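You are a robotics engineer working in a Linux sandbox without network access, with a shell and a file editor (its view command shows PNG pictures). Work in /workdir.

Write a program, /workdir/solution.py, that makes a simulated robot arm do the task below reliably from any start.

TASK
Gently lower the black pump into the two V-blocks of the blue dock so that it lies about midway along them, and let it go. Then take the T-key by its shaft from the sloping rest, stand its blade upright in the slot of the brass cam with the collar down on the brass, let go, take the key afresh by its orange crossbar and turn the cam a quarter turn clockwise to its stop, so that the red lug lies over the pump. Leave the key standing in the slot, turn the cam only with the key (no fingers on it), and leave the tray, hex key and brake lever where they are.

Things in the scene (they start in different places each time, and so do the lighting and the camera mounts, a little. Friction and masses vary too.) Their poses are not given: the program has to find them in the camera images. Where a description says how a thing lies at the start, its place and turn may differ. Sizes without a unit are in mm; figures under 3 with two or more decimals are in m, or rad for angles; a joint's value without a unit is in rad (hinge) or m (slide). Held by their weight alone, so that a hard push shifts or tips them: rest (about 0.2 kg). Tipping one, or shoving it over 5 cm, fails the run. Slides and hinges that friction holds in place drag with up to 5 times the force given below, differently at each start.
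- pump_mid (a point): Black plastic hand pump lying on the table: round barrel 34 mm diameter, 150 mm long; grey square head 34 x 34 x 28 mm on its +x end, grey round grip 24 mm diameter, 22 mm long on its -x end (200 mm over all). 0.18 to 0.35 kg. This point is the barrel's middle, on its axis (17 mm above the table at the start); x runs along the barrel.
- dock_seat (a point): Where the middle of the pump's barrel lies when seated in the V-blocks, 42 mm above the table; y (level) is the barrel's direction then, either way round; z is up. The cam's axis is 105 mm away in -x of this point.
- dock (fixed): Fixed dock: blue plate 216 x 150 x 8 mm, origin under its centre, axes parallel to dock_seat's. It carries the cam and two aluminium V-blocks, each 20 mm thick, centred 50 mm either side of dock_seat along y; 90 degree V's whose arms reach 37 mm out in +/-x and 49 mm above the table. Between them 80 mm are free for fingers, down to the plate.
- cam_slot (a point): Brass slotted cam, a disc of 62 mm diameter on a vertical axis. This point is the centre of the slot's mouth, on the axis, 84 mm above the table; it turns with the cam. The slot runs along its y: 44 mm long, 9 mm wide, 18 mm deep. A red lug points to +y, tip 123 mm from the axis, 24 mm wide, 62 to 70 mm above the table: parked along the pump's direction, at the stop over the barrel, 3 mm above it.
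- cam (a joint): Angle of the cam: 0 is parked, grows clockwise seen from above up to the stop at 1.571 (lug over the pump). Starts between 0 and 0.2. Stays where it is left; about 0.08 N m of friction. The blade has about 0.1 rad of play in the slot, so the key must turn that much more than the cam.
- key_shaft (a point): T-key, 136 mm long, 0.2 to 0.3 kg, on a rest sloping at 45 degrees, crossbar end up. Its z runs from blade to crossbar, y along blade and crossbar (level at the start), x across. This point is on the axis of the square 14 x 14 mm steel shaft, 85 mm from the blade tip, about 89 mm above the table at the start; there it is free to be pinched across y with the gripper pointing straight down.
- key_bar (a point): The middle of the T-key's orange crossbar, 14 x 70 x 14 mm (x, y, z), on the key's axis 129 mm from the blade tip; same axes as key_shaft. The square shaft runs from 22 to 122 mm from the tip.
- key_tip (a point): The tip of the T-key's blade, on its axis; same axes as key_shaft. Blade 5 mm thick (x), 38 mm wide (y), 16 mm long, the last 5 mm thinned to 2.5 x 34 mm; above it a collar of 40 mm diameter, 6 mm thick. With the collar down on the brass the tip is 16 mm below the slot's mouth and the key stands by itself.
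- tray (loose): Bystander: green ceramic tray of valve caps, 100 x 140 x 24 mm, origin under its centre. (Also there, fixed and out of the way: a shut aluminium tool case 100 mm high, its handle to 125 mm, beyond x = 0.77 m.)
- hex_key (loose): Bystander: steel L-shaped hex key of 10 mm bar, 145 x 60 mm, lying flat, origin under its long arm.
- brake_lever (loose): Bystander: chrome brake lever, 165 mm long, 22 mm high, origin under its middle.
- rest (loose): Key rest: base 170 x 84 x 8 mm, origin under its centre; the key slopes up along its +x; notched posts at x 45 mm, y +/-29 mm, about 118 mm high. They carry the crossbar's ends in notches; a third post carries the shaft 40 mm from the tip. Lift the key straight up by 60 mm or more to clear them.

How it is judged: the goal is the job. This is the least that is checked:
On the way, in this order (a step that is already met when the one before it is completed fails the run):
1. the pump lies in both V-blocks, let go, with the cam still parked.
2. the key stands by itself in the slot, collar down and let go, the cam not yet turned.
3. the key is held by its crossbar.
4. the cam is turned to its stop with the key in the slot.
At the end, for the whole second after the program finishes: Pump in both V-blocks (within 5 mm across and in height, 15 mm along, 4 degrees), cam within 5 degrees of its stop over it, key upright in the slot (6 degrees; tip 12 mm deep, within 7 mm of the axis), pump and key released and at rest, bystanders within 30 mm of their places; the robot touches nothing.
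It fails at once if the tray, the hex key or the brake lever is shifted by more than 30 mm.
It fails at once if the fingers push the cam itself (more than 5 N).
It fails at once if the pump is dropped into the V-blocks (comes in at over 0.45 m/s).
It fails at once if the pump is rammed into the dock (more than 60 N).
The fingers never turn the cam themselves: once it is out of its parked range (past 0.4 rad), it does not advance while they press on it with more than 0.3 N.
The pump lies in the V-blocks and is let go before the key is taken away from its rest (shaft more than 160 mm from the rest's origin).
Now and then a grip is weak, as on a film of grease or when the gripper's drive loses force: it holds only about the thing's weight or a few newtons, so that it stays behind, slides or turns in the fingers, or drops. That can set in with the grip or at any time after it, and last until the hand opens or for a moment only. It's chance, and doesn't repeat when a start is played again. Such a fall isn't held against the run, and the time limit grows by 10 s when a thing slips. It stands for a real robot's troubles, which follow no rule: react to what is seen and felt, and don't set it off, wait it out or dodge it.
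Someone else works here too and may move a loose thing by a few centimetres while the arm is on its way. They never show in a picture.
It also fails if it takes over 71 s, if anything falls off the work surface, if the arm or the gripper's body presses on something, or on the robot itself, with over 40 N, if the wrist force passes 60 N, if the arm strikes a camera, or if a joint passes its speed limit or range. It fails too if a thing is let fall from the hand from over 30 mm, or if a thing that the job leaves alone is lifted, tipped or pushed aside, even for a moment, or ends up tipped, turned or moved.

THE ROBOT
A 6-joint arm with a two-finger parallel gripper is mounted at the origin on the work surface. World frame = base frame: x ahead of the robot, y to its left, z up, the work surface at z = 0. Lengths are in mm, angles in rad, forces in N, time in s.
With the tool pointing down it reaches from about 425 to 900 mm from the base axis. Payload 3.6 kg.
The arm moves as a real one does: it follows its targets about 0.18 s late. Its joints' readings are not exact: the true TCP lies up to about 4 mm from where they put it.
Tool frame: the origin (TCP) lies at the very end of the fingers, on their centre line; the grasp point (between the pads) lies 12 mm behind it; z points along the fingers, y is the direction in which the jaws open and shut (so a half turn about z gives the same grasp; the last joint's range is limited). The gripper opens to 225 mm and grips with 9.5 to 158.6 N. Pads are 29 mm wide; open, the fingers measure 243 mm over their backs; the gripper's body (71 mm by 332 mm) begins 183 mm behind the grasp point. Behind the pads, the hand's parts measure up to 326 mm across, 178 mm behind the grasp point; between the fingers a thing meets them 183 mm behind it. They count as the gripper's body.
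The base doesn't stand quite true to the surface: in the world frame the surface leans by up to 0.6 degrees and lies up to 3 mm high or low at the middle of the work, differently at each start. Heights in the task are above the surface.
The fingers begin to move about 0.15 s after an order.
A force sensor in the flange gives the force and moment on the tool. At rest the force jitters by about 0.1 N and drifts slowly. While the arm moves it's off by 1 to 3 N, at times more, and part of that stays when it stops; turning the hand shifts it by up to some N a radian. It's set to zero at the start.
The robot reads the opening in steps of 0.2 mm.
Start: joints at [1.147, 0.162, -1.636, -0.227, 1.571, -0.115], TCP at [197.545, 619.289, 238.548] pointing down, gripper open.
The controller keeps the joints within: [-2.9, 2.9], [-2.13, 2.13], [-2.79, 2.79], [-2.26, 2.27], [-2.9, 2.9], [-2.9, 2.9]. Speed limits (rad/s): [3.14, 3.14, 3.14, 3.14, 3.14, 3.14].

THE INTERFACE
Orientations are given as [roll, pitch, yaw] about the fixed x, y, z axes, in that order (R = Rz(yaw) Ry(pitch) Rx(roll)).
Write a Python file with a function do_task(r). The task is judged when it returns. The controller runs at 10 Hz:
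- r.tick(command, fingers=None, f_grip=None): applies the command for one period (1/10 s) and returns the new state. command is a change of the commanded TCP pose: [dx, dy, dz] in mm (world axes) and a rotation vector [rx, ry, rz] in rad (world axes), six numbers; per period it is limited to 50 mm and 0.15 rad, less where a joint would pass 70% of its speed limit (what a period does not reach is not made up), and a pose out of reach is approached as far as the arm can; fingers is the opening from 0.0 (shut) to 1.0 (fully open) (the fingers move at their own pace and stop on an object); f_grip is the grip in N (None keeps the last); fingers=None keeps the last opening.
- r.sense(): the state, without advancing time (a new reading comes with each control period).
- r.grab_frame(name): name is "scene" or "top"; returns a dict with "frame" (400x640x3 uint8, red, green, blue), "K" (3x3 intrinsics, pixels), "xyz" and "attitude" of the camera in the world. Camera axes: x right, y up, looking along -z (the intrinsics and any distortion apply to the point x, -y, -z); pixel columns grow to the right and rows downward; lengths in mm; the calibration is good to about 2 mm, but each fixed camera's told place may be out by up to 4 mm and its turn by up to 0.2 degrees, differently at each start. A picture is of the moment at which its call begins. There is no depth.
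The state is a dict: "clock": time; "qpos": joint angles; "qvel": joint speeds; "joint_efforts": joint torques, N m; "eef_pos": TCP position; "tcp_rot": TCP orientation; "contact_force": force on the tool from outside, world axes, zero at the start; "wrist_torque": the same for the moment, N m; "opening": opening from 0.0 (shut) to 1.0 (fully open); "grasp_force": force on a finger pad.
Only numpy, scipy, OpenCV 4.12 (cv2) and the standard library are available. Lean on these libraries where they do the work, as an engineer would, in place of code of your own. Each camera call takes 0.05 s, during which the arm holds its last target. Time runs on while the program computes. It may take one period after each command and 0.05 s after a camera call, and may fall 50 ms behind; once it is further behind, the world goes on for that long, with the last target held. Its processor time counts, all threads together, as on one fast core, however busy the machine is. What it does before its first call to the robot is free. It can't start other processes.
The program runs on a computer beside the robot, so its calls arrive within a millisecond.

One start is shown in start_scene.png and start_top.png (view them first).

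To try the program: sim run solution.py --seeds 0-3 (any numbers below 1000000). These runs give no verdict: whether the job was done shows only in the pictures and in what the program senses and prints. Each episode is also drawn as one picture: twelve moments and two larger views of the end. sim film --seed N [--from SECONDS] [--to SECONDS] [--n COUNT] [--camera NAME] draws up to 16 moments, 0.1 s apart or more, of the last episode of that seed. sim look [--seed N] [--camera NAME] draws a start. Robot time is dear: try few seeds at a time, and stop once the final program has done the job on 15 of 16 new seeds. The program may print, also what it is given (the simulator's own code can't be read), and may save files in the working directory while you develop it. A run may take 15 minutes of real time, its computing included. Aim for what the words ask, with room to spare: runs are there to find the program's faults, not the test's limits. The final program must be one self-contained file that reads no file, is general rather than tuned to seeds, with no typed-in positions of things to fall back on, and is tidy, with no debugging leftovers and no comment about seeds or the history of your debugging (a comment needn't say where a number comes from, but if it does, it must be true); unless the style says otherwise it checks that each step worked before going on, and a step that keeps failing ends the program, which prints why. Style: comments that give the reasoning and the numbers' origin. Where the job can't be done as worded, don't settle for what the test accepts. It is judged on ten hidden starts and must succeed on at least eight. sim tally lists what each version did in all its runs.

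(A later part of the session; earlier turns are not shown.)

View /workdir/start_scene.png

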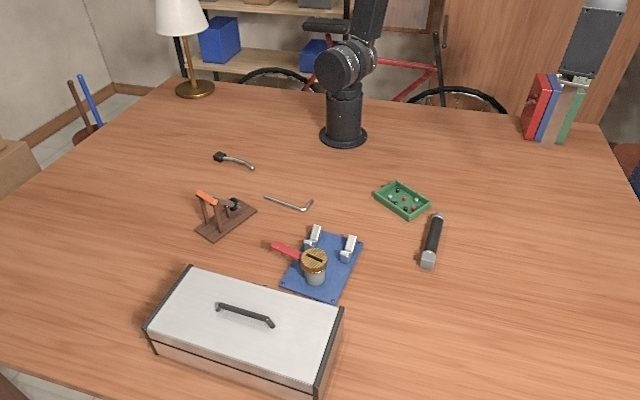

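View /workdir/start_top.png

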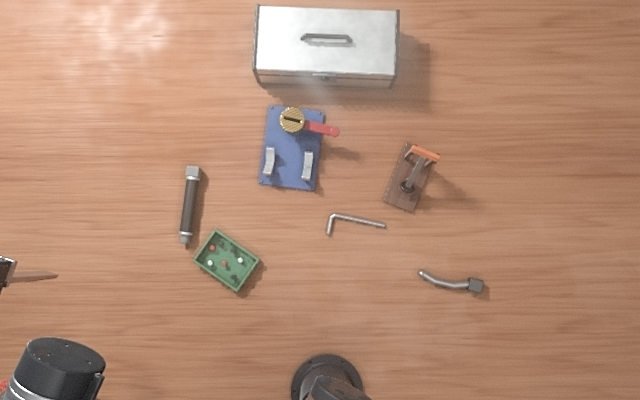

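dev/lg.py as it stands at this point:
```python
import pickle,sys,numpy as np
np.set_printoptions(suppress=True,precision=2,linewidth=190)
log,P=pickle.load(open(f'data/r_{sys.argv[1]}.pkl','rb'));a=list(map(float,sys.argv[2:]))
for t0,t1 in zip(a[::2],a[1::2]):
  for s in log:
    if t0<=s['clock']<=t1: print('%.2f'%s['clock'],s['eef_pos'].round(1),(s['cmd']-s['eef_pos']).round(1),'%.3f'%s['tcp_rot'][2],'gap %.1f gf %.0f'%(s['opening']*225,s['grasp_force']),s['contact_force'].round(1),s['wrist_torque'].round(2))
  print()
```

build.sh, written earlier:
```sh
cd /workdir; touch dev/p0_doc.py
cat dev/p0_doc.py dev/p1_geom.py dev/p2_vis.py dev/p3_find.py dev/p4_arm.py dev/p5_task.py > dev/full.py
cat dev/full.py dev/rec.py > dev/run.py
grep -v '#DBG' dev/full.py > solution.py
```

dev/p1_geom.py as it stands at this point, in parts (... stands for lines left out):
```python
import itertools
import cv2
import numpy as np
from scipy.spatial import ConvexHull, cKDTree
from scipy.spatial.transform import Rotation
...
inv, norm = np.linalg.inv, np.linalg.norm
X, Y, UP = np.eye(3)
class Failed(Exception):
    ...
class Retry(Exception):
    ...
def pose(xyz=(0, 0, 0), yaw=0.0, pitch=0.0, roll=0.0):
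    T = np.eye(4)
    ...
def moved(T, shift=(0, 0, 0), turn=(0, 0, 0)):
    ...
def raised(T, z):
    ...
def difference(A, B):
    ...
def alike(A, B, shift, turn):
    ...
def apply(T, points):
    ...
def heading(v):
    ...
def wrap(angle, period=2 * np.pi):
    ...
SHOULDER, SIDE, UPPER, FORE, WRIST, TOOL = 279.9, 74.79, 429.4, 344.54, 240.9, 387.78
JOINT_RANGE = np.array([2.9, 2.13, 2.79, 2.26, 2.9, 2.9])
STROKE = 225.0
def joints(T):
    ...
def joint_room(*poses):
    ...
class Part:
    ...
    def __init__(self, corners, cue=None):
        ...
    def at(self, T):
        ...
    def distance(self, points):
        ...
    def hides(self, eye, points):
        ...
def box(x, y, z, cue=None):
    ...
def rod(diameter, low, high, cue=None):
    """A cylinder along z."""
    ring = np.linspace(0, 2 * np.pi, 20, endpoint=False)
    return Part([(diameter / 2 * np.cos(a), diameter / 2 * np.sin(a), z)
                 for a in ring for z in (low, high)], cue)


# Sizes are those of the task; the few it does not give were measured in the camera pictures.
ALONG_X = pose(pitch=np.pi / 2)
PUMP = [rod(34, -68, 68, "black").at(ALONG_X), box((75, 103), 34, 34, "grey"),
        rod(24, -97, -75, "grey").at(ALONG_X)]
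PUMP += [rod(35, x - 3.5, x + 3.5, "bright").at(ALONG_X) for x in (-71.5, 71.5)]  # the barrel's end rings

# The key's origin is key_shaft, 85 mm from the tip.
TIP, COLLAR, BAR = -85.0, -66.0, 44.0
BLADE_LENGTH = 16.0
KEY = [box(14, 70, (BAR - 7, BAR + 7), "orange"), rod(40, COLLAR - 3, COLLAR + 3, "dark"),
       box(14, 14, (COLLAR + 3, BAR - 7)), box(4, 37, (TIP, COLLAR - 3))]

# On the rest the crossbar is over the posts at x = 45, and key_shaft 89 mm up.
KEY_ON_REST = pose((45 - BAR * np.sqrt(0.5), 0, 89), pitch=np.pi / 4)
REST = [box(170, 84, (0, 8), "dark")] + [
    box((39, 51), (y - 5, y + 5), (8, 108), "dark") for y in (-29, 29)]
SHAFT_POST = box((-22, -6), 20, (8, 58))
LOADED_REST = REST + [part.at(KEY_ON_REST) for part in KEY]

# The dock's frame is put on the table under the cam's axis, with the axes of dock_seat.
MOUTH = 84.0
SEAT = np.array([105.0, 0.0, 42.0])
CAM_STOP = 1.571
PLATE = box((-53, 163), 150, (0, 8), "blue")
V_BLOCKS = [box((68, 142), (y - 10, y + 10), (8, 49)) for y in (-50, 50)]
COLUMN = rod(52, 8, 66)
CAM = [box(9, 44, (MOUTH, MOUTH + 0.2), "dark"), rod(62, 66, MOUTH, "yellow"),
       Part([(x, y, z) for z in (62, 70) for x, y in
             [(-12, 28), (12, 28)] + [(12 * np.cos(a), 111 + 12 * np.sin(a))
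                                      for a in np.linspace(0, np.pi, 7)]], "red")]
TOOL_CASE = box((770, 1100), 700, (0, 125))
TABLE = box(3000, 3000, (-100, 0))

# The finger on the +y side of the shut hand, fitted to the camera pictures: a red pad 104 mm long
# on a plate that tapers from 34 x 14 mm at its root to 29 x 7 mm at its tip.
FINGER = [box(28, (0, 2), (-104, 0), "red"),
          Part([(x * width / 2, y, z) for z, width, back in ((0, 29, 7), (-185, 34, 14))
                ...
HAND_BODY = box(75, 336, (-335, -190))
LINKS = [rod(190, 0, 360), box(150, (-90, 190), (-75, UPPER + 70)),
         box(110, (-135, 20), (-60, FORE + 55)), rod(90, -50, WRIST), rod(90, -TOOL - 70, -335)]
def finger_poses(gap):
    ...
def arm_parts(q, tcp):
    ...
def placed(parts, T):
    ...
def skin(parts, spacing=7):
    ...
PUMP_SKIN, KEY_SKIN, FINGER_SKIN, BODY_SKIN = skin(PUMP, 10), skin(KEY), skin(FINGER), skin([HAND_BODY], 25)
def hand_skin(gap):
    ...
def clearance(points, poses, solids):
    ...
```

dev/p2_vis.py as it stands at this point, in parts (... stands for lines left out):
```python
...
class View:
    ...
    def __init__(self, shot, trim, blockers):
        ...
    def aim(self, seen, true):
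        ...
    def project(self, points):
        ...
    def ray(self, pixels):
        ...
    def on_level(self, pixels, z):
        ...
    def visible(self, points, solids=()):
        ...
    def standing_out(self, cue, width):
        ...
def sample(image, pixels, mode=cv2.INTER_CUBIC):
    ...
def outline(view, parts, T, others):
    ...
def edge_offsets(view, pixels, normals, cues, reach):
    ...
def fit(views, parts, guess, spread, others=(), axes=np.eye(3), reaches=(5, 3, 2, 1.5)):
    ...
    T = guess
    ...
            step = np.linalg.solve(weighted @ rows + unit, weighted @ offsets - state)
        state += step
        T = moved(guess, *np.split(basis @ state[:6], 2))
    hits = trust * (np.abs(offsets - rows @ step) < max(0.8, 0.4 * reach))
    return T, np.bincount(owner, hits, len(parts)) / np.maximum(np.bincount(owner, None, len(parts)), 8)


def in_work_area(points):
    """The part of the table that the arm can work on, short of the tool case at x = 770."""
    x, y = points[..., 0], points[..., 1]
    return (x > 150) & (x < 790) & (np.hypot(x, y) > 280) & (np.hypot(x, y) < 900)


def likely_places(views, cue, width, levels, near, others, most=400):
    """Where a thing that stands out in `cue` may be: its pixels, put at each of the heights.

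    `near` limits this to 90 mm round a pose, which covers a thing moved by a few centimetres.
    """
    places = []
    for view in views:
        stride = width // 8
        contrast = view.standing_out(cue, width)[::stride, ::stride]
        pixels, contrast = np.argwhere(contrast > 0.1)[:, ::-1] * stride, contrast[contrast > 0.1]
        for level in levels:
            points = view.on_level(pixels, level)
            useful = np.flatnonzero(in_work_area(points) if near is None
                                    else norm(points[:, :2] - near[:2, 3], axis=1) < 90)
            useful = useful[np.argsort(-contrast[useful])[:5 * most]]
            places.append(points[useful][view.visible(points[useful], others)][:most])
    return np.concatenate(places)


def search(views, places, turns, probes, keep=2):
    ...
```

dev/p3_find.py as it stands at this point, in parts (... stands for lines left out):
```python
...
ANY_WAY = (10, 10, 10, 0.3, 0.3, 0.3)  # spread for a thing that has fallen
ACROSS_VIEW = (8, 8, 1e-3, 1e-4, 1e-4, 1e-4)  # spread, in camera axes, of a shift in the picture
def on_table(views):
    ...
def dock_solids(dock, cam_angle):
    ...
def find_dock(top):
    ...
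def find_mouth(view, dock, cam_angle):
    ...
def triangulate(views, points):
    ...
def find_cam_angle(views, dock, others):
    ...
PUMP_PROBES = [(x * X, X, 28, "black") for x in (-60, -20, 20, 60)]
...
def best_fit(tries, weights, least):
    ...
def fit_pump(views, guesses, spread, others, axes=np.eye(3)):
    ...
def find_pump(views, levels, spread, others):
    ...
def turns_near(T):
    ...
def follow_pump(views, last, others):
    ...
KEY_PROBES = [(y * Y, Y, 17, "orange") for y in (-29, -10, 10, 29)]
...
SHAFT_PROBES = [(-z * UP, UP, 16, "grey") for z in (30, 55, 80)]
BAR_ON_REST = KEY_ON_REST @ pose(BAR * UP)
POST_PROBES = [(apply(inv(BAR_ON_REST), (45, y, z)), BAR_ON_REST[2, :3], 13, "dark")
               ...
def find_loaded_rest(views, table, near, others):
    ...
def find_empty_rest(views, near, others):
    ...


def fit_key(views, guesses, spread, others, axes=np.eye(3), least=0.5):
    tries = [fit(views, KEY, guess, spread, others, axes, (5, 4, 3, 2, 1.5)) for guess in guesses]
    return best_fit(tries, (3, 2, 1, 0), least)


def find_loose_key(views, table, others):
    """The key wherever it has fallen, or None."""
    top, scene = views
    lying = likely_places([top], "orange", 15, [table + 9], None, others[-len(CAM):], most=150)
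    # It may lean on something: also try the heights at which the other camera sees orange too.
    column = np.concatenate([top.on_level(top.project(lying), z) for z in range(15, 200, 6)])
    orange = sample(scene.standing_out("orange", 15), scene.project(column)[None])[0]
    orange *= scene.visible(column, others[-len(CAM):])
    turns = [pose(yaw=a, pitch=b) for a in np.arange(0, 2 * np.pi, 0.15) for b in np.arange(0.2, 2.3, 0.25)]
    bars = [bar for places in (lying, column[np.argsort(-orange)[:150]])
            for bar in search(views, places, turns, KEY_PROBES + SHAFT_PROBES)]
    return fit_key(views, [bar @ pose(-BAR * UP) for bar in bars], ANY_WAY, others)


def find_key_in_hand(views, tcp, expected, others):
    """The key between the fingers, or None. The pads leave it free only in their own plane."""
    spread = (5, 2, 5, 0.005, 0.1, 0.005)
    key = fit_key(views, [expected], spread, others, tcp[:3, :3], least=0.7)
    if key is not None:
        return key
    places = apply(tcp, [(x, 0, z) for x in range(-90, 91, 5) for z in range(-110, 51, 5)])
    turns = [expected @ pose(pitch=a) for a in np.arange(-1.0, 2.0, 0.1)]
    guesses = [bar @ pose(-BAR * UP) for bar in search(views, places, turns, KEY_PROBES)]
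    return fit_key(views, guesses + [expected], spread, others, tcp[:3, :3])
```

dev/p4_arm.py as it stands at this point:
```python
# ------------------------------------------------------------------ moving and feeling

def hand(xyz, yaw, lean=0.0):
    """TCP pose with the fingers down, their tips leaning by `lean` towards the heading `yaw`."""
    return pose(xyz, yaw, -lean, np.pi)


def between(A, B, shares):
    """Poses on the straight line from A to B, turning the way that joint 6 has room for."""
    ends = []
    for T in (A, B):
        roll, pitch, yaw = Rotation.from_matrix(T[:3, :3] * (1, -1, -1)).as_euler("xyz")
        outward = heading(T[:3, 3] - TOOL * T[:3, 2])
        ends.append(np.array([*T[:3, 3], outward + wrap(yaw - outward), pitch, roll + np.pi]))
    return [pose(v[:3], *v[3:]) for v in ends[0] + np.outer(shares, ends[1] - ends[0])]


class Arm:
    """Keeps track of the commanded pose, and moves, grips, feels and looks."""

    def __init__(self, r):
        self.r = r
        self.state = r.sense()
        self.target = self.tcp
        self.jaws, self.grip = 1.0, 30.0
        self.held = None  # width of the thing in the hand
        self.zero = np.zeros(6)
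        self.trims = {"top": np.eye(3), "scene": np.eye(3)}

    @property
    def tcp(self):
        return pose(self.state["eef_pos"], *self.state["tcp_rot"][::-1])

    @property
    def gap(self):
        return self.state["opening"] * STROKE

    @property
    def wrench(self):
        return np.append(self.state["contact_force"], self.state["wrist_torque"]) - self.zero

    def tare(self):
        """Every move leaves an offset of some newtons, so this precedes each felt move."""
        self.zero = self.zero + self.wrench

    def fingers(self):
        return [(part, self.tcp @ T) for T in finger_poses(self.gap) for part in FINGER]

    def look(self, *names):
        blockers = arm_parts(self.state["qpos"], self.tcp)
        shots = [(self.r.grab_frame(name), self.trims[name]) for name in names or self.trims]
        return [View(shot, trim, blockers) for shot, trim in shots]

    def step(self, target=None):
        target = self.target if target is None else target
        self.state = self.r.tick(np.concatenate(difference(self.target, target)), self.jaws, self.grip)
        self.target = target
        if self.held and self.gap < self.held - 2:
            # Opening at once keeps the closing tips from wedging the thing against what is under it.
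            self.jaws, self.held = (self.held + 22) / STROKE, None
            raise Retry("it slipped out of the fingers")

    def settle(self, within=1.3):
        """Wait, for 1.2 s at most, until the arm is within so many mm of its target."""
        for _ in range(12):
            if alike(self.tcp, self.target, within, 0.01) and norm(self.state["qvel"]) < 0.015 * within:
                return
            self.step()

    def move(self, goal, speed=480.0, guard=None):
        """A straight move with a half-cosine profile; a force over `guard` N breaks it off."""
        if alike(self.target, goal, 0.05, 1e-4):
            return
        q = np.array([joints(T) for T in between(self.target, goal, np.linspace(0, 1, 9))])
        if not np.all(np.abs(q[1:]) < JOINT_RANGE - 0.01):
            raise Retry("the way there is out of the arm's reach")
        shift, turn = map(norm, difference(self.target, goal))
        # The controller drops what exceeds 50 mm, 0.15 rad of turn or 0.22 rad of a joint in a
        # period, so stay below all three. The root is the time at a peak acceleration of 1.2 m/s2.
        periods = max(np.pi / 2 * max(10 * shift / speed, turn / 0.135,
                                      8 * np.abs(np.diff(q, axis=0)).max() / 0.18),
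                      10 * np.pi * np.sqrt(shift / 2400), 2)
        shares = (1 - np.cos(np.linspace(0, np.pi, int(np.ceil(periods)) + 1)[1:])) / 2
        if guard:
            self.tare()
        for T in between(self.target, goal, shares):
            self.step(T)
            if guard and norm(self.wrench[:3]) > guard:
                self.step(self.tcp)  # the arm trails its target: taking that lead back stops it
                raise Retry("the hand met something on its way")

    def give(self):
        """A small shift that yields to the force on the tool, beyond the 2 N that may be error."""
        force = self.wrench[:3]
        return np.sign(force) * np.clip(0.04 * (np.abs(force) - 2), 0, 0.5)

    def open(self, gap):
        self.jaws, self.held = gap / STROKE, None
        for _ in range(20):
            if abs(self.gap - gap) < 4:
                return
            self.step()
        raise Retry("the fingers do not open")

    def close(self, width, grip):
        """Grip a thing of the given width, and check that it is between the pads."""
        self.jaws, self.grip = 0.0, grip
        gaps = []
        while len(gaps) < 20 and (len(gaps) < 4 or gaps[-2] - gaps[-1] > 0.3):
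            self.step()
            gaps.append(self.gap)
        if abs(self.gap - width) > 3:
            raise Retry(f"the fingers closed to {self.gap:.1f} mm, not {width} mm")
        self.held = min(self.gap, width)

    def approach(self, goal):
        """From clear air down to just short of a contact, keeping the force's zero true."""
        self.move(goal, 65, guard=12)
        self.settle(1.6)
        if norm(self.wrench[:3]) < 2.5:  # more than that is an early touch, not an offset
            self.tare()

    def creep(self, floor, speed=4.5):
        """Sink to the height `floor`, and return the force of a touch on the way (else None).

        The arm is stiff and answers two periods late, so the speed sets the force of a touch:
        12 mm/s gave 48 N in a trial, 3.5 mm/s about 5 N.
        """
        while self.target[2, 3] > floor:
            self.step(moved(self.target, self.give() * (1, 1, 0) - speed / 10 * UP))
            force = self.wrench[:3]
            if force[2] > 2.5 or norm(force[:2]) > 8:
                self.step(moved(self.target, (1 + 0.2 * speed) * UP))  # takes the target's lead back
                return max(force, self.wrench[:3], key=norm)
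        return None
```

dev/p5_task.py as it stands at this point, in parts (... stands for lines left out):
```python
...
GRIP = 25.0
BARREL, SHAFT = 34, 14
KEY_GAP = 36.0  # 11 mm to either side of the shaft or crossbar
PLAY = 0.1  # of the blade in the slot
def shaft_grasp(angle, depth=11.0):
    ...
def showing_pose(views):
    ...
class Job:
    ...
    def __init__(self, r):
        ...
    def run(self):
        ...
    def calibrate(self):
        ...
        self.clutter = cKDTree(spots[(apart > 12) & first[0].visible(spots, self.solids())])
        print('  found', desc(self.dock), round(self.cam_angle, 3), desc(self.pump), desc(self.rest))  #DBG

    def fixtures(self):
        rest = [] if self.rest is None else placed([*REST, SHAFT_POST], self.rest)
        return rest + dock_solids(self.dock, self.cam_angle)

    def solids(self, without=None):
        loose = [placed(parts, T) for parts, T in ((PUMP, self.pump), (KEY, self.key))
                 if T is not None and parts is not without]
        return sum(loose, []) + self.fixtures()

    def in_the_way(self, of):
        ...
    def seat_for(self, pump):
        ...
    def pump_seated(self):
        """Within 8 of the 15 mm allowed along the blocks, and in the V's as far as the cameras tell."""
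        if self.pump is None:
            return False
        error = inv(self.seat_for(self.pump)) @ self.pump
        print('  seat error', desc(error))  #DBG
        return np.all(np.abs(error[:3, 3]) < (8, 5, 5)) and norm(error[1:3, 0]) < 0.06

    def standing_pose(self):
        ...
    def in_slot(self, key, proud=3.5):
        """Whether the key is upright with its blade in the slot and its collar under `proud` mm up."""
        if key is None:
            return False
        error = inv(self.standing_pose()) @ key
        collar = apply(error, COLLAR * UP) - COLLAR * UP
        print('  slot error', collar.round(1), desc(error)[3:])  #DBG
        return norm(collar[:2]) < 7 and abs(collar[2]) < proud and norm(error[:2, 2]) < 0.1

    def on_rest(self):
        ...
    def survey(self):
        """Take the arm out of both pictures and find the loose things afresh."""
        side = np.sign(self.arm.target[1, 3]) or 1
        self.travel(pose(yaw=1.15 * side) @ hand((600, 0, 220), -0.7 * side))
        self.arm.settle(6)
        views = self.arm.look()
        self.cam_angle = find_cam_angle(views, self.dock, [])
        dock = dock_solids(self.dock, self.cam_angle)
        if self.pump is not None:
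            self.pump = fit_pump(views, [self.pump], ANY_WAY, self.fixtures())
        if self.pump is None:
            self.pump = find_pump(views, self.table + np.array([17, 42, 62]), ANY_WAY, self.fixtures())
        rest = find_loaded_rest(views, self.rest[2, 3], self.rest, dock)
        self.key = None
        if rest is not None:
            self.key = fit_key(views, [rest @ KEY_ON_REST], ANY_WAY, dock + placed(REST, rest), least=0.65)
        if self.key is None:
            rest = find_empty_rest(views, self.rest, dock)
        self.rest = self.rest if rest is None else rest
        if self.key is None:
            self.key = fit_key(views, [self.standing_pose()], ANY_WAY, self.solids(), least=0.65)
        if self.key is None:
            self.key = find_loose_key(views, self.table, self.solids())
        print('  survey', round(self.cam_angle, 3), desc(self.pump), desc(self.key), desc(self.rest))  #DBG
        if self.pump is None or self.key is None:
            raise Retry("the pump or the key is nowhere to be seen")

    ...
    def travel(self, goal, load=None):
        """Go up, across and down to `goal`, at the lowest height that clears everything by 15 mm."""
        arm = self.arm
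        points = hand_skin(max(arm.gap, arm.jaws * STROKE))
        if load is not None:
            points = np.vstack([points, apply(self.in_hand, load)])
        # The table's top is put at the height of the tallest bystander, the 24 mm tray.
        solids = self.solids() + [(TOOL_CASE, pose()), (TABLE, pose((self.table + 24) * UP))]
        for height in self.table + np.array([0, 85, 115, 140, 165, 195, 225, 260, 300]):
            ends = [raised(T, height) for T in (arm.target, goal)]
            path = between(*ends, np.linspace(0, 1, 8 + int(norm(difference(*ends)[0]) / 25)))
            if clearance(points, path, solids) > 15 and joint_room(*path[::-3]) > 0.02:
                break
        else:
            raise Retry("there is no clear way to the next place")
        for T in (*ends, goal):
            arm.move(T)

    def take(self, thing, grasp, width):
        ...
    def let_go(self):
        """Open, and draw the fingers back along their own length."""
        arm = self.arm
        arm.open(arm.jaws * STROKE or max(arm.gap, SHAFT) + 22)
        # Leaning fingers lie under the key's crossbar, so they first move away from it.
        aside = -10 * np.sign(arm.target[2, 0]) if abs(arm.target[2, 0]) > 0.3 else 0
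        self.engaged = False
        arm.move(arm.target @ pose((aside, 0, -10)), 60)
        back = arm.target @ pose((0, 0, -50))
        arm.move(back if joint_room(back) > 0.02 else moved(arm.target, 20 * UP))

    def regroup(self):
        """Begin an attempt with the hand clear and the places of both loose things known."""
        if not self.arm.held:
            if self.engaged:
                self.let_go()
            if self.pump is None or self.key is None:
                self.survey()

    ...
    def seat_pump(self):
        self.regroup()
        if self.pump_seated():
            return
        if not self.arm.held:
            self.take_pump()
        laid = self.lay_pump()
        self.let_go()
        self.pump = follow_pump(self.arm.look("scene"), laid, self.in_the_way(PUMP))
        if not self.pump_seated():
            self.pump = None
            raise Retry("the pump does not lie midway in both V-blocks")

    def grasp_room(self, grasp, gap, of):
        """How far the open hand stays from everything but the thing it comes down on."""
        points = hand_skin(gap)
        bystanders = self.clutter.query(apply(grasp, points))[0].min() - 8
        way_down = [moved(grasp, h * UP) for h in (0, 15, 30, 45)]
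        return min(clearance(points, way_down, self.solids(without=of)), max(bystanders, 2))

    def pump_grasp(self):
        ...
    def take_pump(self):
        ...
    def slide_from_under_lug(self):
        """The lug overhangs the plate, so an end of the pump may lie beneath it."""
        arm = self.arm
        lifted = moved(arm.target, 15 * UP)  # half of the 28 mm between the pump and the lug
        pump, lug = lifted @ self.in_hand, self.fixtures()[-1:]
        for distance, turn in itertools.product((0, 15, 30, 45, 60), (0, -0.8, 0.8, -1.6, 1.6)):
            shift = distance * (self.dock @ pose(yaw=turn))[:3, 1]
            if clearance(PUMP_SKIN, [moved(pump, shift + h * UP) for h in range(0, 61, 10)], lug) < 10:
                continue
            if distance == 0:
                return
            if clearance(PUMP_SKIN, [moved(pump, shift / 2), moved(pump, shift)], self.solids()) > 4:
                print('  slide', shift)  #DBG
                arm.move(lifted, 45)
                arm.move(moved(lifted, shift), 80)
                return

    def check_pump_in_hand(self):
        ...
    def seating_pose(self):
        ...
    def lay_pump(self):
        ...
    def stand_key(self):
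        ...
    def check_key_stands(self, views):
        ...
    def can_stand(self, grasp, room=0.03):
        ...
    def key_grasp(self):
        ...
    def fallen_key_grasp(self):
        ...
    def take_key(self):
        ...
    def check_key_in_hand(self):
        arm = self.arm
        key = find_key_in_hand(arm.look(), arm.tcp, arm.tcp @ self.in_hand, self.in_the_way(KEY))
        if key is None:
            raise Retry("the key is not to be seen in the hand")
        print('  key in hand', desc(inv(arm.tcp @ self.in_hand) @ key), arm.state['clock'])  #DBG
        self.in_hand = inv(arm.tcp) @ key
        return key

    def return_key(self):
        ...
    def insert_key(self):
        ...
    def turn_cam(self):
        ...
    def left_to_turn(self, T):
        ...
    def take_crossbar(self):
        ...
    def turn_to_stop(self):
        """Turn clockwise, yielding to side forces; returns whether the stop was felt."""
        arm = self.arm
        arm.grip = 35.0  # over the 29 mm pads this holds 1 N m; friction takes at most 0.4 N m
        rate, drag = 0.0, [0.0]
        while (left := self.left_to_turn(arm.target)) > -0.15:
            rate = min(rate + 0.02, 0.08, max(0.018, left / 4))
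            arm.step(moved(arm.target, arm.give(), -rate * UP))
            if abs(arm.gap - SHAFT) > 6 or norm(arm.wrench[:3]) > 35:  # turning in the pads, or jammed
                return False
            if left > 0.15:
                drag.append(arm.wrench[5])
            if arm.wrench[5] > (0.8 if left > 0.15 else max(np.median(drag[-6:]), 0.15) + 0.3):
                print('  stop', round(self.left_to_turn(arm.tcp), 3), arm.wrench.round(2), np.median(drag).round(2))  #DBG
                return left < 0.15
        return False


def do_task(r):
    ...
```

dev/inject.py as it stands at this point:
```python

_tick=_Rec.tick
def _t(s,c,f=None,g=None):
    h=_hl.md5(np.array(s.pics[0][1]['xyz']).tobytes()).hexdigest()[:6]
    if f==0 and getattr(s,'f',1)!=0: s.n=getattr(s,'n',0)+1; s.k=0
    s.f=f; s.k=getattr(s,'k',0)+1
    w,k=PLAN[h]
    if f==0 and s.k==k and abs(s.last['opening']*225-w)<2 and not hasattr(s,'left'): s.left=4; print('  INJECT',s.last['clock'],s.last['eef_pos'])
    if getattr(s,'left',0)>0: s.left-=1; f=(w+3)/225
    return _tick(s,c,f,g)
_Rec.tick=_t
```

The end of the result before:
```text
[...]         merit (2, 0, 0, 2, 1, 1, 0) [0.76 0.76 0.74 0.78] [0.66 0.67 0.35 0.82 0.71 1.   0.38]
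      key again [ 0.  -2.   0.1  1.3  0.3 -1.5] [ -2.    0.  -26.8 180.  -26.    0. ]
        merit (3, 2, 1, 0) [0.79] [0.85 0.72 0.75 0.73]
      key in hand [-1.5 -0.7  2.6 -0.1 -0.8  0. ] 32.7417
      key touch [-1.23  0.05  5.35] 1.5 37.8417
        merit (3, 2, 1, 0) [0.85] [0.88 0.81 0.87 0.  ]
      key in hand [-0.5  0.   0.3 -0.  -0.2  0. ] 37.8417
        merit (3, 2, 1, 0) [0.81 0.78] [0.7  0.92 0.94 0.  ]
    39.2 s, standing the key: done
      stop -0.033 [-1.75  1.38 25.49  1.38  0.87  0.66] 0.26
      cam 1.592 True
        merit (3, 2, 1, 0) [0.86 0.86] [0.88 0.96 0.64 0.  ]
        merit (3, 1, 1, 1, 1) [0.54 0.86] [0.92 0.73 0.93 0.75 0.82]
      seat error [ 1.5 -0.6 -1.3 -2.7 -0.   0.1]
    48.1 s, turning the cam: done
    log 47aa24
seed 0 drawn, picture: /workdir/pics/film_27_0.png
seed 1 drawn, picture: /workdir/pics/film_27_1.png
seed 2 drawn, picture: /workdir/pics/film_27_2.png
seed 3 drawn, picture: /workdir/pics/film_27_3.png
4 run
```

```bash
cd /workdir; python3 dev/lg.py 47aa24 42.6 47.2 | awk 'NR%2' | cut -c1-120;python3 dev/lg.py 65dcec 25.6 26.6 | cut -c1-120; python3 dev/lg.py 5362ad 18.6 20.7|cut -c1-120;python3 dev/lg.py db21c0 6.6 7.9|cut -c1-120
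```

View /workdir/pics/film_27_1.png

```text
42.69 [563.6  -7.3 194.5] [-0.3 -0.3 -6.8] 1.422 gap 35.9 gf 0 [-0.9  0.4 -0. ] [0.02 0.   0.01]
42.89 [563.5  -7.3 189.2] [-0.1 -0.3 -1.4] 1.422 gap 35.9 gf 0 [-0.4  0.1  0.1] [ 0.03 -0.02  0.  ]
43.09 [563.5  -7.3 188.5] [-0.2 -0.3 -0.7] 1.422 gap 35.9 gf 0 [-0.2  0.2  0.2] [ 0.03 -0.   -0.  ]
43.29 [563.5  -7.3 188.3] [-0.2 -0.3 -0.6] 1.422 gap 21.4 gf 0 [-0.2  0.1 -0.1] [ 0.01 -0.03  0.01]
43.49 [563.5  -7.2 188.3] [-0.2 -0.3 -0.6] 1.422 gap 13.9 gf 25 [ 0.   0.1 -0.2] [ 0.04 -0.1  -0.  ]
43.69 [563.5  -7.3 188.3] [-0.2 -0.3 -0.6] 1.417 gap 13.9 gf 35 [-0.2  0.2 -0.6] [ 0.12 -0.12  0.02]
43.89 [563.5  -7.3 188.3] [-0.1 -0.3 -0.6] 1.342 gap 13.9 gf 35 [ 1.2  0.  -2. ] [-0.11 -0.61  0.28]
44.09 [563.5  -7.3 188.3] [-0.2 -0.3 -0.6] 1.204 gap 13.9 gf 35 [ 0.4 -0.1 -2.3] [-0.04 -0.33  0.27]
44.29 [563.5  -7.3 188.3] [-0.2 -0.3 -0.6] 1.048 gap 13.9 gf 35 [-0.2  0.3  2.3] [0.21 0.23 0.25]
44.49 [563.6  -7.3 188.3] [-0.3 -0.3 -0.5] 0.888 gap 13.9 gf 35 [-1.9  0.5  4.7] [0.31 0.98 0.27]
44.69 [563.6  -7.3 188.3] [-0.3 -0.3 -0.2] 0.728 gap 13.9 gf 35 [-2.9  0.3  5.7] [0.54 1.35 0.25]
44.89 [563.6  -7.2 188.3] [-0.3 -0.3  0.1] 0.568 gap 13.9 gf 35 [-3.5  0.3  7.4] [0.82 1.69 0.26]
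45.09 [563.6  -7.2 188.3] [-0.4 -0.3  0.5] 0.408 gap 13.9 gf 35 [-4.   1.   8.7] [1.15 1.96 0.26]
45.29 [563.6  -6.9 188.3] [-0.5 -0.7  1. ] 0.251 gap 13.9 gf 35 [-4.5  0.4  8.6] [1.03 2.16 0.25]
45.49 [563.6  -6.8 188.3] [-0.7 -0.7  1.6] 0.128 gap 13.9 gf 35 [-4.9  1.1  8.8] [1.23 2.23 0.24]
45.69 [563.6  -6.8 188.3] [-0.9 -0.8  2.1] 0.054 gap 13.9 gf 35 [-4.7  1.2  8.6] [1.38 2.23 0.24]
45.89 [563.6  -6.8 188.3] [-1.  -0.8  2.6] 0.009 gap 13.9 gf 35 [-4.1  1.2  7.5] [1.34 1.9  0.24]
46.09 [563.5  -6.7 188.2] [-1.1 -0.8  3. ] -0.029 gap 13.9 gf 35 [-4.4  1.8 12.8] [1.45 1.74 0.24]
46.29 [563.3  -6.7 188.2] [-1.  -0.9  4. ] -0.065 gap 13.9 gf 35 [-3.6  1.5 21.7] [1.66 1.62 0.23]
46.49 [562.8  -6.6 188.1] [-0.6 -0.9  4.6] -0.095 gap 13.9 gf 35 [ 2.   1.2 19.3] [ 1.27 -0.6   0.88]
46.69 [562.6  -6.6 188.2] [-0.4 -1.   4.5] -0.070 gap 13.9 gf 35 [ 2.4  1.2 15.5] [ 1.53 -0.84  0.19]
46.89 [560.5  -6.8 186.9] [ 1.7 -0.7  5.8] -0.047 gap 28.4 gf 0 [ 1.  -2.5 -1. ] [-0.03 -0.03 -0.01]
47.09 [561.2  -6.9 190.3] [ 1.  -0.6  4.9] -0.041 gap 35.9 gf 0 [ 0.5 -1.9 -0.3] [ 0.01 -0.02 -0.01]

25.61 [525.3  39.6  31.5] [-0.1 -0.3 -1.3] 1.326 gap 33.6 gf 25 [-0.1  0.  -2.2] [-0.01  0.01 -0.  ]
25.71 [525.3  39.6  31. ] [-0.1 -0.3 -1.3] 1.326 gap 33.6 gf 25 [-0.  -0.1 -2.1] [-0.03  0.   -0.01]
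25.81 [525.3  39.6  30.5] [-0.1 -0.3 -1.3] 1.326 gap 33.6 gf 25 [ 0.   0.1 -2.3] [-0. -0.  0.]
25.91 [525.3  39.6  30.1] [-0.1 -0.3 -1.3] 1.326 gap 33.6 gf 25 [ 0.2 -0.1 -2.4] [-0.   -0.01  0.  ]
26.01 [525.2  39.6  29.6] [-0.1 -0.3 -1.3] 1.326 gap 33.6 gf 25 [ 0.2  0.1 -2.4] [-0.02  0.    0.01]
26.11 [525.3  39.6  29.2] [-0.2 -0.3 -1.3] 1.326 gap 33.6 gf 25 [ 0.1 -0.3 -2.2] [-0.02  0.    0.  ]
26.21 [525.4  39.6  28.9] [-0.3 -0.3 -1.5] 1.326 gap 33.6 gf 25 [-5.8 -0.6  8.1] [-0.11  2.1   0.2 ]
26.31 [525.5  39.6  28.9] [-0.3 -0.3  0.5] 1.326 gap 33.6 gf 25 [-12.7  -0.5  17.7] [-0.02  4.37  0.19]
26.41 [525.5  39.6  28.8] [-0.3 -0.3  0.5] 1.326 gap 33.6 gf 25 [-12.7  -0.3  17.6] [-0.01  4.37  0.2 ]
26.51 [525.5  39.6  28.9] [-0.4 -0.3  0.5] 1.326 gap 36.5 gf 0 [2.3 0.  3.1] [ 0.04 -0.28  0.01]

18.66 [ 556.9 -298.    96.7] [ -0.1  -0.4 -13.7] 0.105 gap 35.9 gf 0 [-1.2  6.4  1.2] [ 0.13 -0.9  -0.08]
18.76 [ 556.9 -298.    89. ] [ -0.1  -0.4 -10.2] 0.105 gap 35.9 gf 0 [-1.5  6.3  1.1] [ 0.13 -0.88 -0.09]
18.86 [ 556.8 -298.    83.3] [-0.1 -0.4 -6. ] 0.105 gap 35.9 gf 0 [-1.9  6.7  1.3] [ 0.12 -0.91 -0.08]
18.96 [ 556.8 -298.    79.9] [-0.1 -0.4 -2.6] 0.105 gap 35.9 gf 0 [-1.7  6.9  1.4] [ 0.13 -0.89 -0.08]
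19.06 [ 556.9 -298.1   78.6] [-0.2 -0.3 -1.3] 0.105 gap 35.9 gf 0 [-1.9  6.6  1.6] [ 0.13 -0.89 -0.08]
19.16 [ 557.  -298.1   78.2] [-0.3 -0.3 -0.9] 0.105 gap 35.9 gf 0 [-2.   6.4  1.7] [ 0.13 -0.88 -0.08]
19.26 [ 557.  -298.1   78. ] [-0.3 -0.3 -0.7] 0.105 gap 35.9 gf 0 [-1.8  6.7  2. ] [ 0.12 -0.88 -0.06]
19.36 [ 557.  -298.1   77.9] [-0.3 -0.3 -0.7] 0.105 gap 33.0 gf 0 [-1.7  6.9  1.7] [ 0.13 -0.89 -0.09]
19.46 [ 557.  -298.1   77.9] [-0.2 -0.3 -0.6] 0.105 gap 21.4 gf 0 [-1.8  6.9  1.9] [ 0.14 -0.88 -0.11]
19.56 [ 557.  -298.1   77.9] [-0.2 -0.3 -0.6] 0.105 gap 13.7 gf 25 [-2.6  6.8  1.7] [ 0.21 -0.76 -0.13]
19.66 [ 557.  -298.1   77.9] [-0.2 -0.3 -0.6] 0.105 gap 13.7 gf 25 [-2.   6.2  1.9] [ 0.08 -0.85 -0.08]
19.76 [ 557.  -298.1   77.9] [-0.2 -0.3  0.4] 0.105 gap 13.7 gf 25 [-1.8  6.4  1.8] [ 0.1  -0.85 -0.09]
19.86 [ 557.  -298.1   77.9] [-0.2 -0.3  3.2] 0.105 gap 13.7 gf 25 [-1.8  6.2  2. ] [ 0.08 -0.85 -0.08]
19.96 [ 556.9 -298.    77.9] [-0.1 -0.4  6.9] 0.105 gap 13.7 gf 25 [0.7 5.8 4.6] [-0.08 -1.34 -0.04]
20.06 [ 554.3 -296.5   77.2] [ 2.4 -1.9 11.4] 0.107 gap 13.7 gf 25 [-1.8  7.2 -1.6] [ 0.17 -1.22 -0.09]
20.16 [ 553.7 -296.2   80.4] [ 3.1 -2.2 10.9] 0.107 gap 13.7 gf 25 [-2.7  7.  -1.5] [ 0.16 -0.99 -0.08]
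20.26 [ 555.2 -297.1   85.7] [ 1.6 -1.4  6.6] 0.106 gap 13.7 gf 25 [-1.9  6.5 -0.4] [ 0.12 -1.   -0.08]
20.36 [ 556.  -297.5   89.7] [ 0.7 -0.9  7.3] 0.106 gap 13.5 gf 25 [-1.8  6.  -1.2] [ 0.12 -1.01 -0.07]
20.46 [ 556.2 -297.6   94.1] [ 0.6 -0.8 16.1] 0.106 gap 13.5 gf 25 [-2.5  6.9 -3.2] [ 0.13 -1.03 -0.09]
20.56 [ 556.3 -297.7  103.2] [ 0.4 -0.7 26. ] 0.106 gap 9.3 gf 0 [-2.7  6.8 -1.2] [ 0.11 -0.91 -0.09]
20.66 [ 557.4 -298.3  117.2] [-0.6 -0.1 12. ] 0.105 gap 1.2 gf 0 [-1.5  6.9  3.5] [ 0.1  -0.84 -0.08]

6.62 [ 546.9 -328.1    7.3] [-0.3 -0.2 -0.9] 0.286 gap 63.9 gf 0 [1.4 2.  0.8] [-0.02  0.03  0.02]
6.72 [ 546.9 -328.1    7.2] [-0.2 -0.2 -0.8] 0.286 gap 61.0 gf 0 [1.7 2.  0.4] [-0.02  0.    0.01]
6.83 [ 546.8 -328.     7.1] [-0.2 -0.2 -0.7] 0.286 gap 49.4 gf 0 [1.3 2.2 0.5] [-0.02  0.01  0.  ]
6.92 [ 546.8 -328.     7.1] [-0.2 -0.2 -0.6] 0.286 gap 36.1 gf 0 [1.7 2.2 0.6] [-0.01 -0.01 -0.01]
7.03 [ 546.8 -328.     7.1] [-0.2 -0.2 -0.6] 0.286 gap 33.6 gf 25 [0.9 2.  1.2] [ 0.01  0.06 -0.02]
7.12 [ 546.8 -328.     7.1] [-0.2 -0.2 -0.6] 0.286 gap 33.6 gf 25 [1.3 1.7 1.2] [ 0.01  0.06 -0.01]
7.22 [ 546.8 -328.     7. ] [-0.2 -0.2  4.5] 0.286 gap 33.8 gf 9 [1.3 1.6 0.7] [0.05 0.06 0.01]
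7.33 [ 546.  -327.4    7.2] [ 0.6 -0.8 18.3] 0.286 gap 33.8 gf 9 [ 3.7  0.5 -1.3] [-0.26 -0.32  0.  ]
7.42 [ 542.5 -324.6   12.3] [ 4.1 -3.6 32.3] 0.286 gap 33.8 gf 9 [ 0.3  2.2 -4.4] [0.06 0.1  0.01]
7.53 [ 543.4 -325.4   27.4] [ 3.2 -2.9 36.3] 0.286 gap 21.4 gf 0 [1.6 1.2 1.7] [-0.08 -0.11  0.02]
7.62 [ 543.9 -325.8   43.7] [ 2.7 -2.5 19.9] 0.286 gap 3.1 gf 0 [1.2 1.3 2.9] [-0.05  0.02  0.01]
7.72 [ 544.3 -326.1   53.7] [ 2.3 -2.1 10. ] 0.286 gap 4.1 gf 0 [0.9 1.2 1.8] [0.04 0.04 0.02]
7.83 [ 544.9 -326.5   58.5] [ 1.7 -1.7  5.1] 0.286 gap 15.6 gf 0 [0.8 1.6 1.1] [-0.    0.05  0.01]
```

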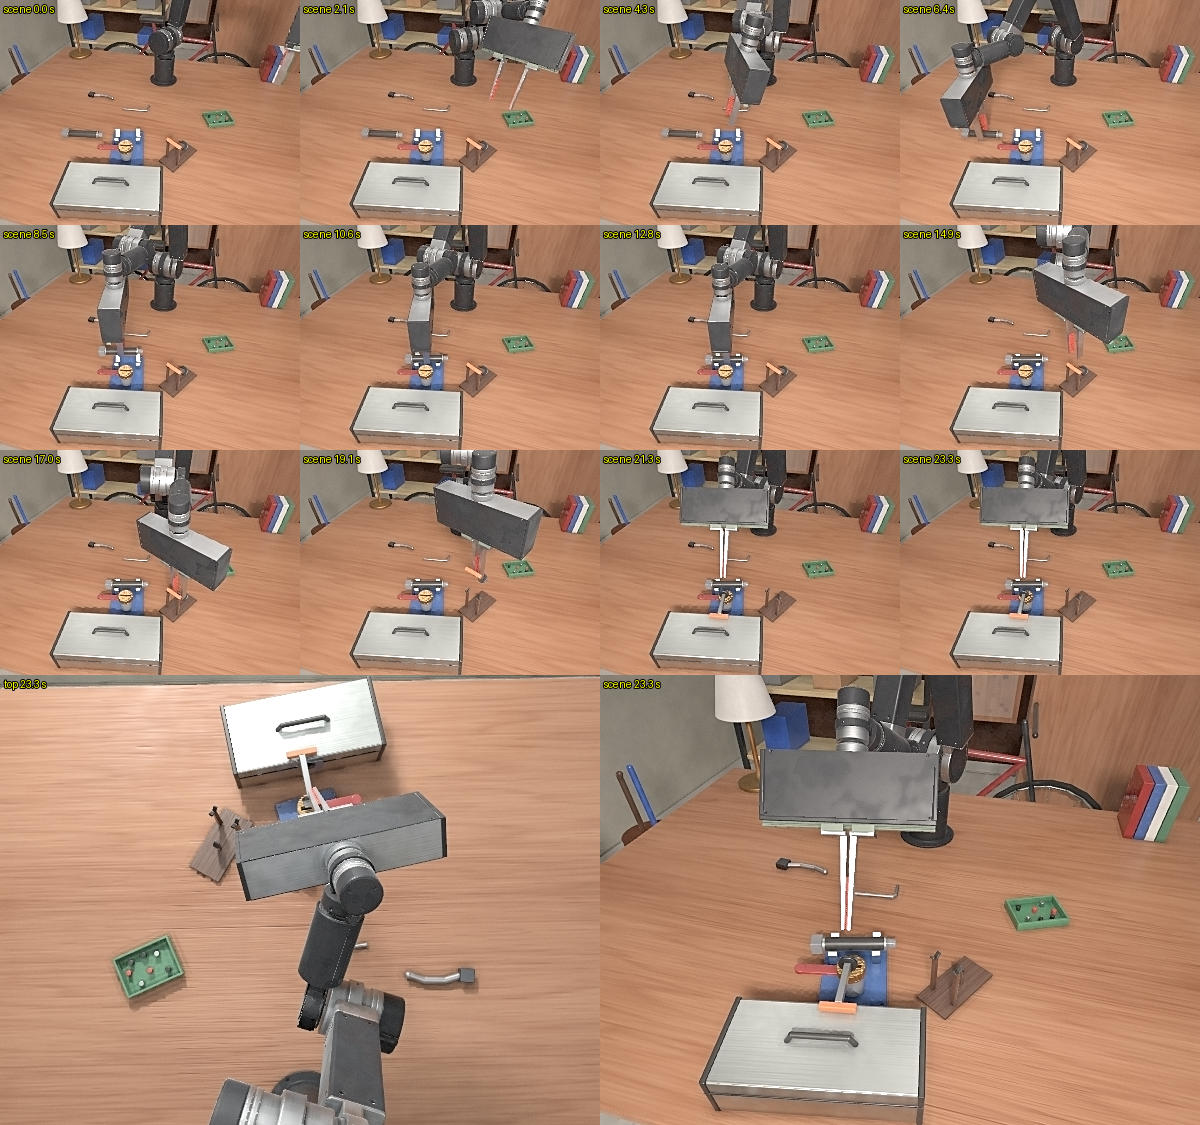

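```bash
cd /workdir; python3 - <<'E'
def edit(f,*pairs):
    s=open(f).read()
    for a,b in pairs:
        assert a in s,(f,a); s=s.replace(a,b)
    open(f,'w').write(s)
edit('dev/p1_geom.py',("TOOL_CASE = box((770, 1100), 700, (0, 125))","TOOL_CASE = [box((770, 1100), 700, (0, 100)), box((820, 1100), 700, (100, 125))]  # wherever it may stand"))
edit('dev/p2_vis.py',('def in_work_area(points):','def in_work_area(points, far=790):'),("(x < 790)","(x < far)"),("np.hypot(x, y) < 900","np.hypot(x, y) < 950"),
 ("work on, short of the tool case at x = 770.","work on; by default it ends at the tool case."),
 ("others, most=400):","others, most=400, far=790):"),("in_work_area(points) if near","in_work_area(points, far) if near"))
edit('dev/p3_find.py',('''    lying = likely_places([top], "orange", 15, [table + 9], None, others[-len(CAM):], most=150)
''','''    # The lug passes for orange, so it is masked; `far` takes in a key that toppled onto the case.
    lying = likely_places([top], "orange", 15, [table + 9], None, [lug], most=300, far=950)
    if not len(lying):
        return None
'''),("scene.visible(column, others[-len(CAM):])","scene.visible(column, others)"),("def find_loose_key(views, table, others)","def find_loose_key(views, table, lug, others)"),
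 ("for places in (lying, column[np.argsort(-orange)[:150]])","for places in (lying[::2], column[np.argsort(-orange)[:450:3]])"),
 ("np.arange(-1.0, 2.0, 0.1)","np.arange(-1.0, 3.0, 0.1)"))
edit('dev/p4_arm.py',('''    def give(self):
        """A small shift that yields to the force on the tool, beyond the 2 N that may be error."""
        force = self.wrench[:3]
        return np.sign(force) * np.clip(0.04 * (np.abs(force) - 2), 0, 0.5)

''',''),("self.give() * (1, 1, 0) - speed","give(self.wrench[:2]) - speed"),
('''class Arm:''','''def give(force):
    """A small level shift that yields to a side force, beyond the 2 N that may be sensor error."""
    return np.append(np.sign(force) * np.clip(0.04 * (np.abs(force) - 2), 0, 0.5), 0)


class Arm:'''),("def creep(self, floor, speed=4.5)","def creep(self, floor, speed=3.5)"),
("12 mm/s gave 48 N in a trial, 3.5 mm/s about 5 N.","in trials 12 mm/s gave 48 N, and 4.5 mm/s from 3 to 21 N."),
('''    def settle(''','''    def wait(self, periods):
        for _ in range(periods):
            self.step()

    def settle('''))
edit('dev/p5_task.py',('''        key = find_key_in_hand(arm.look(), arm.tcp, arm.tcp @ self.in_hand, self.in_the_way(KEY))
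        if key is None:
            raise''','''        for _ in range(2):
            key = find_key_in_hand(arm.look(), arm.tcp, arm.tcp @ self.in_hand, self.in_the_way(KEY))
            if key is not None:
                break
            arm.wait(4)  # if it has just fallen, the closing fingers will tell
        else:
            raise'''),
("-10 * np.sign(arm.target[2, 0]) if abs(arm.target[2, 0]) > 0.3 else 0","-10 if abs(arm.target[2, 0]) > 0.1 else 0"),
("# Leaning fingers lie under the key's crossbar, so they first move away from it.","# Leaning fingers have the key's crossbar close by on their +x side, so they first leave it."),
("self.solids() + [(TOOL_CASE, pose()), (TABLE,","self.solids() + placed(TOOL_CASE, pose()) + [(TABLE,"),
("        return min(clearance(points, way_down, self.solids(without=of)), max(bystanders, 2))",
 '''        # Glare may pass for a bystander, and the case may stand further off: these two only count against a grasp.
        doubtful = min(bystanders, clearance(points, way_down, placed(TOOL_CASE, pose())))
        return min(clearance(points, way_down, self.solids(without=of)), max(doubtful, 2 + doubtful / 100))'''),
("            arm.step(moved(arm.target, arm.give(), -rate * UP))",'''            # Turning shifts the force reading, so the side force is taken from the moment, which
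            # shows a lever of 0.33 m to the fingertips.
            side = np.array([-arm.wrench[4], arm.wrench[3]]) / 0.33
            arm.step(moved(arm.target, give(side), -rate * UP))'''),
("find_loose_key(views, self.table, self.solids())","find_loose_key(views, self.table, self.lug(), self.solids())"),
("self.fixtures()[-1:]","[self.lug()]"),
('''    def solids(self''','''    def lug(self):
        return CAM[2], self.dock @ pose(yaw=-self.cam_angle)

    def solids(self'''),
('''        self.let_go()
        self.key = self.rest @ KEY_ON_REST''','''        arm.open(26)  # no wider, for the fingers may be between the posts
        self.let_go()
        self.key = self.rest @ KEY_ON_REST'''))
E
sh dev/build.sh; sed -i 's/w,k=PLAN\[h\]/w,k,n,dur,ex=PLAN[h]/; s/if f==0 and s.k==k and/if f==0 and s.n>=n and s.k==k and/; s/s.left=4;/s.left=dur;/; s/(w+3)/(w+ex)/' dev/inject.py
(cat dev/run.py dev/inject.py; echo "PLAN={'a47ad8':(14,15,3,8,10),'6d4816':(14,38,2,4,3),'65dcec':(34,25,1,4,3),'47aa24':(14,42,2,4,3)}") > dev/inj.py; sim run dev/inj.py --seeds 0-3 > dev/out.txt;  grep -v -e 'slot error' -e fingers.*array -e mouth -e merit -e 'seat error' dev/out.txt | cut -c1-190
```

```text
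seed 0: ran (44.99 s, 0.34 s of it while the program computed)
  peaks (forces smoothed over 0.04 s; joint_speed as a share of its limit): {'wrist_N': 10.02, 'joint_speed': 0.44}
  printed:
      found [636.6  34.8   0.5  -0.   -0.  163.2] 0.095 [ 544.5 -248.2   15.6   -0.     0.   -83.7] [535.2 413.8   2.2   0.   -0.    3.9]
      pump again [-1.4 -0.2 -0.  -0.   0.   0.1] 64 [   0.    0.   -9. -180.   -0.   -0.]
      pump in hand [ 0.3 -0.1  1.5  0.  -0.2  0. ]
      pump touch [ 1.86 -0.84  3.12] 0.3 13.2417
    14.4 s, seating the pump: done
      key again [-0.1  1.  -0.1  0.4  0.  -0.4] [ -0.7   0.  -17.  180.  -36.    0. ]
      key in hand [-2.2 -0.1  1.9  0.   0.4 -0. ] 23.1417
      key touch [-1.43  1.18  5.72] 1.6 28.1417
      key in hand [ 0.1 -0.1 -0.6 -0.  -0.2 -0. ] 28.1417
    29.5 s, standing the key: done
      INJECT 34.7917 [636.88  34.78 191.21]
      cam 0.561 False
    37.1 s, turning the cam: the cam is at 0.56 rad, short of its stop
      stop -0.055 [ 3.02 -9.07 -1.47 -0.22 -0.59  0.86] 0.34
      cam 1.598 True
    43.6 s, turning the cam: done
    log a47ad8
seed 1: ran (77.68 s, 0.98 s of it while the program computed)
  peaks (forces smoothed over 0.04 s; joint_speed as a share of its limit): {'wrist_N': 37.98, 'joint_speed': 0.53}
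  printed:
      found [ 704.2  -23.7   -3.7   -0.     0.  -164.4] 0.066 [ 630.7 -272.3   13.7   -0.    -0.   -79.5] [635.2 197.8  -3.6  -0.    0.  -30.9]
      pump again [-0.8  0.  -0.   0.   0.  -0.1] 64 [  -0.    0.   -9. -180.    0.    0.]
      pump in hand [ 0.1 -0.   1.5 -0.   0.6 -0. ]
      pump touch [-4.18  0.94  9.14] 0.6 12.575
    13.8 s, seating the pump: done
      key again [ 0.   0.3  0.  -0.2  0.   0.2] [ -0.7  -0.  -17.  180.  -36.    0. ]
    18.8 s, standing the key: it slipped out of the fingers
      survey 0.082 [604.3 -52.   40.8   0.2   0.2 -74.5] [646.7 189.7  85.4  -1.3  45.7 -30.7] [633.8 196.7  -3.6  -0.    0.  -30.2]
      key again [-0.5 -0.4 -0.6  1.1 -0.7  0.2] [ -0.7  -0.  -17.  180.  -36.    0. ]
      INJECT 29.7667 [704.69 -24.1  189.03]
    30.6 s, standing the key: it slipped out of the fingers
      survey 0.081 [604.5 -51.8  41.1  -0.6   0.6 -74.5] [799.7 -17.  101.9  -0.9  87.7   3. ] [633.5 194.2  -3.6  -0.    0.  -30.4]
      key again [ 0.  0.  0. -0.  0.  0.] [  4.7   0.   -2.  180.  -85.    0. ]
      key in hand [ 0.2 -0.7  1.4  0.1  0.8 -0. ] 43.9833
      rest touch [-1.34  0.23  5.32] 0.8303290436506927 47.2833
      key again [-0.4  0.5 -0.4  0.1  0.  -0.1] [ -0.7   0.  -17.  180.  -36.    0. ]
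      key in hand [-1.5 -1.6 -0.  -0.1  1.  -0. ] 55.9333
      key touch [-1.26 -0.44  6.87] 0.8 61.1333
      key in hand [-0.4  0.1 -0.6 -0.   0.5 -0. ] 61.1333
    62.5 s, standing the key: done
      cam 1.321 False
    71.0 s, turning the cam: the cam is at 1.32 rad, short of its stop
      stop -0.041 [-5.5   2.98 10.27  0.8   1.41  0.75] 0.05
      cam 1.579 True
    76.3 s, turning the cam: done
    log 6d4816
seed 2: ran (25.73 s, 1.23 s of it while the program computed)
  peaks (forces smoothed over 0.04 s; joint_speed as a share of its limit): {'wrist_N': 7.36, 'joint_speed': 0.55}; upsets: ['pump was moved 19 mm at 4.9 s']
  printed:
      found [627.   14.1  -3.7  -0.   -0.  166. ] 0.126 [ 664.1 -263.4   10.6   -0.    -0.   105.7] [545.1 236.6  -3.3  -0.   -0.  -39.3]
      pump again [-12.3 -14.    0.   -0.   -0.    0.6] 64 [  -0.    0.   -9.  180.   -0. -180.]
      pump again [-0.2 -0.   0.  -0.   0.  -0.3] 64 [  -0.    0.   -9.  180.   -0. -180.]
      INJECT 9.7583 [ 600.72 -105.55  114.89]
    10.5 s, seating the pump: it slipped out of the fingers
      survey 0.139 [ 310.  -288.2    4.2   25.    -8.5   58.2] [556.1 227.6  86.1   1.3  45.  -37.9] [545.  236.6  -3.5  -0.   -0.  -39.4]
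      pump again [-4.5  1.3  0.1 -0.1 -0.3 -0.7] 64 [ -1.3  -3.8  -8.1 154.7   7.7  -3.6]
    18.6 s, seating the pump: the pump is no longer where it was
      survey 0.132 None [556.1 227.9  86.2   0.4  44.7 -38.4] [545.  236.7  -3.4  -0.   -0.  -39.2]
    20.7 s, seating the pump: the pump or the key is nowhere to be seen
      survey 0.122 None [556.2 228.   86.2   0.7  44.7 -37.9] [545.  236.6  -3.4  -0.   -0.  -39.3]
    20.7 s, seating the pump: the pump or the key is nowhere to be seen
      survey 0.137 [ 309.8 -287.8    4.8   11.2   -6.7   60.8] [556.2 227.9  86.3   0.9  44.8 -38. ] [545.2 236.6  -3.1  -0.   -0.  -39.5]
      pump again [ 0.8 -1.6  0.2 -0.4 -0.7 -3.4] 64 [ -1.1  -1.7  -8.8 168.7   6.6  -1.3]
    24.4 s, seating the pump: the pump is no longer where it was
    Stopped: five attempts failed, the last in seating the pump: the pump is no longer where it was
    log 65dcec
seed 3: ran (67.61 s, 1.06 s of it while the program computed)
  peaks (forces smoothed over 0.04 s; joint_speed as a share of its limit): {'wrist_N': 34.93, 'joint_speed': 0.52}; upsets: ['pump was moved 25 mm at 4.7 s']
  printed:
      found [ 563.3   -7.6   -2.3    0.     0.  -177.1] 0.129 [ 607.2 -262.8   14.3   -0.    -0.    72.7] [550.1 272.2  -3.2  -0.   -0.  -26.9]
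      pump again [16.9 19.  -0.  -0.   0.   0.2] 64 [  -0.    0.   -9.  180.   -0. -180.]
      pump again [ 0.6 -0.4 -0.   0.  -0.   0.7] 64 [  -0.    0.   -9.  180.   -0. -180.]
      pump in hand [ 1.8  0.   0.8  0.   0.8 -0. ]
      pump touch [2.51 0.78 3.98] -0.1 15.3333
    16.5 s, seating the pump: done
      key again [-0.  -3.2 -0.   0.3  0.  -0.3] [ -2.    0.  -26.8 180.  -26.    0. ]
      INJECT 24.2333 [561.71  -7.25 178.49]
      key in hand [  9.5  -1.6 -62.8   0.   30.3   0. ] 24.5333
    24.5 s, standing the key: the key has turned or slid too far in the fingers
    25.1 s, standing the key: it slipped out of the fingers
      survey 0.137 [459.2 -11.5  38.3  -3.2  -0.   92.6] [ 719.7  -21.5   12.8 -149.1   84.1 -155.5] [550.6 269.4  -3.2  -0.   -0.  -27.7]
      key again [-0.  0.  0. -0.  0. -0.] [  4.7  -0.  -17.  180.  -85.    0. ]
      key in hand [-0.1  0.1  1.1 -0.  -0.   0. ] 38.8
      rest touch [ 0.15 -1.1   4.18] 2.94396988578643 41.7583
      key again [ 0.7 -0.   0.7  0.3  0.  -0.3] [ -2.    0.  -26.8 180.  -26.    0. ]
      key in hand [-1.7 -0.6  3.5 -0.  -0.5 -0. ] 50.7083
      key touch [-0.95 -0.44  4.19] 1.8 55.7083
      key in hand [-0.1 -0.4 -0.2 -0.  -0.6  0. ] 55.7083
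    57.1 s, standing the key: done
      stop -0.046 [-0.37  0.54 25.93  0.99  0.37  0.85] 0.24
      cam 1.594 True
    66.3 s, turning the cam: done
    log 47aa24
seed 0 drawn, picture: /workdir/pics/film_31_0.png
seed 1 drawn, picture: /workdir/pics/film_31_1.png
seed 2 drawn, picture: /workdir/pics/film_31_2.png
seed 3 drawn, picture: /workdir/pics/film_31_3.png
4 run
```

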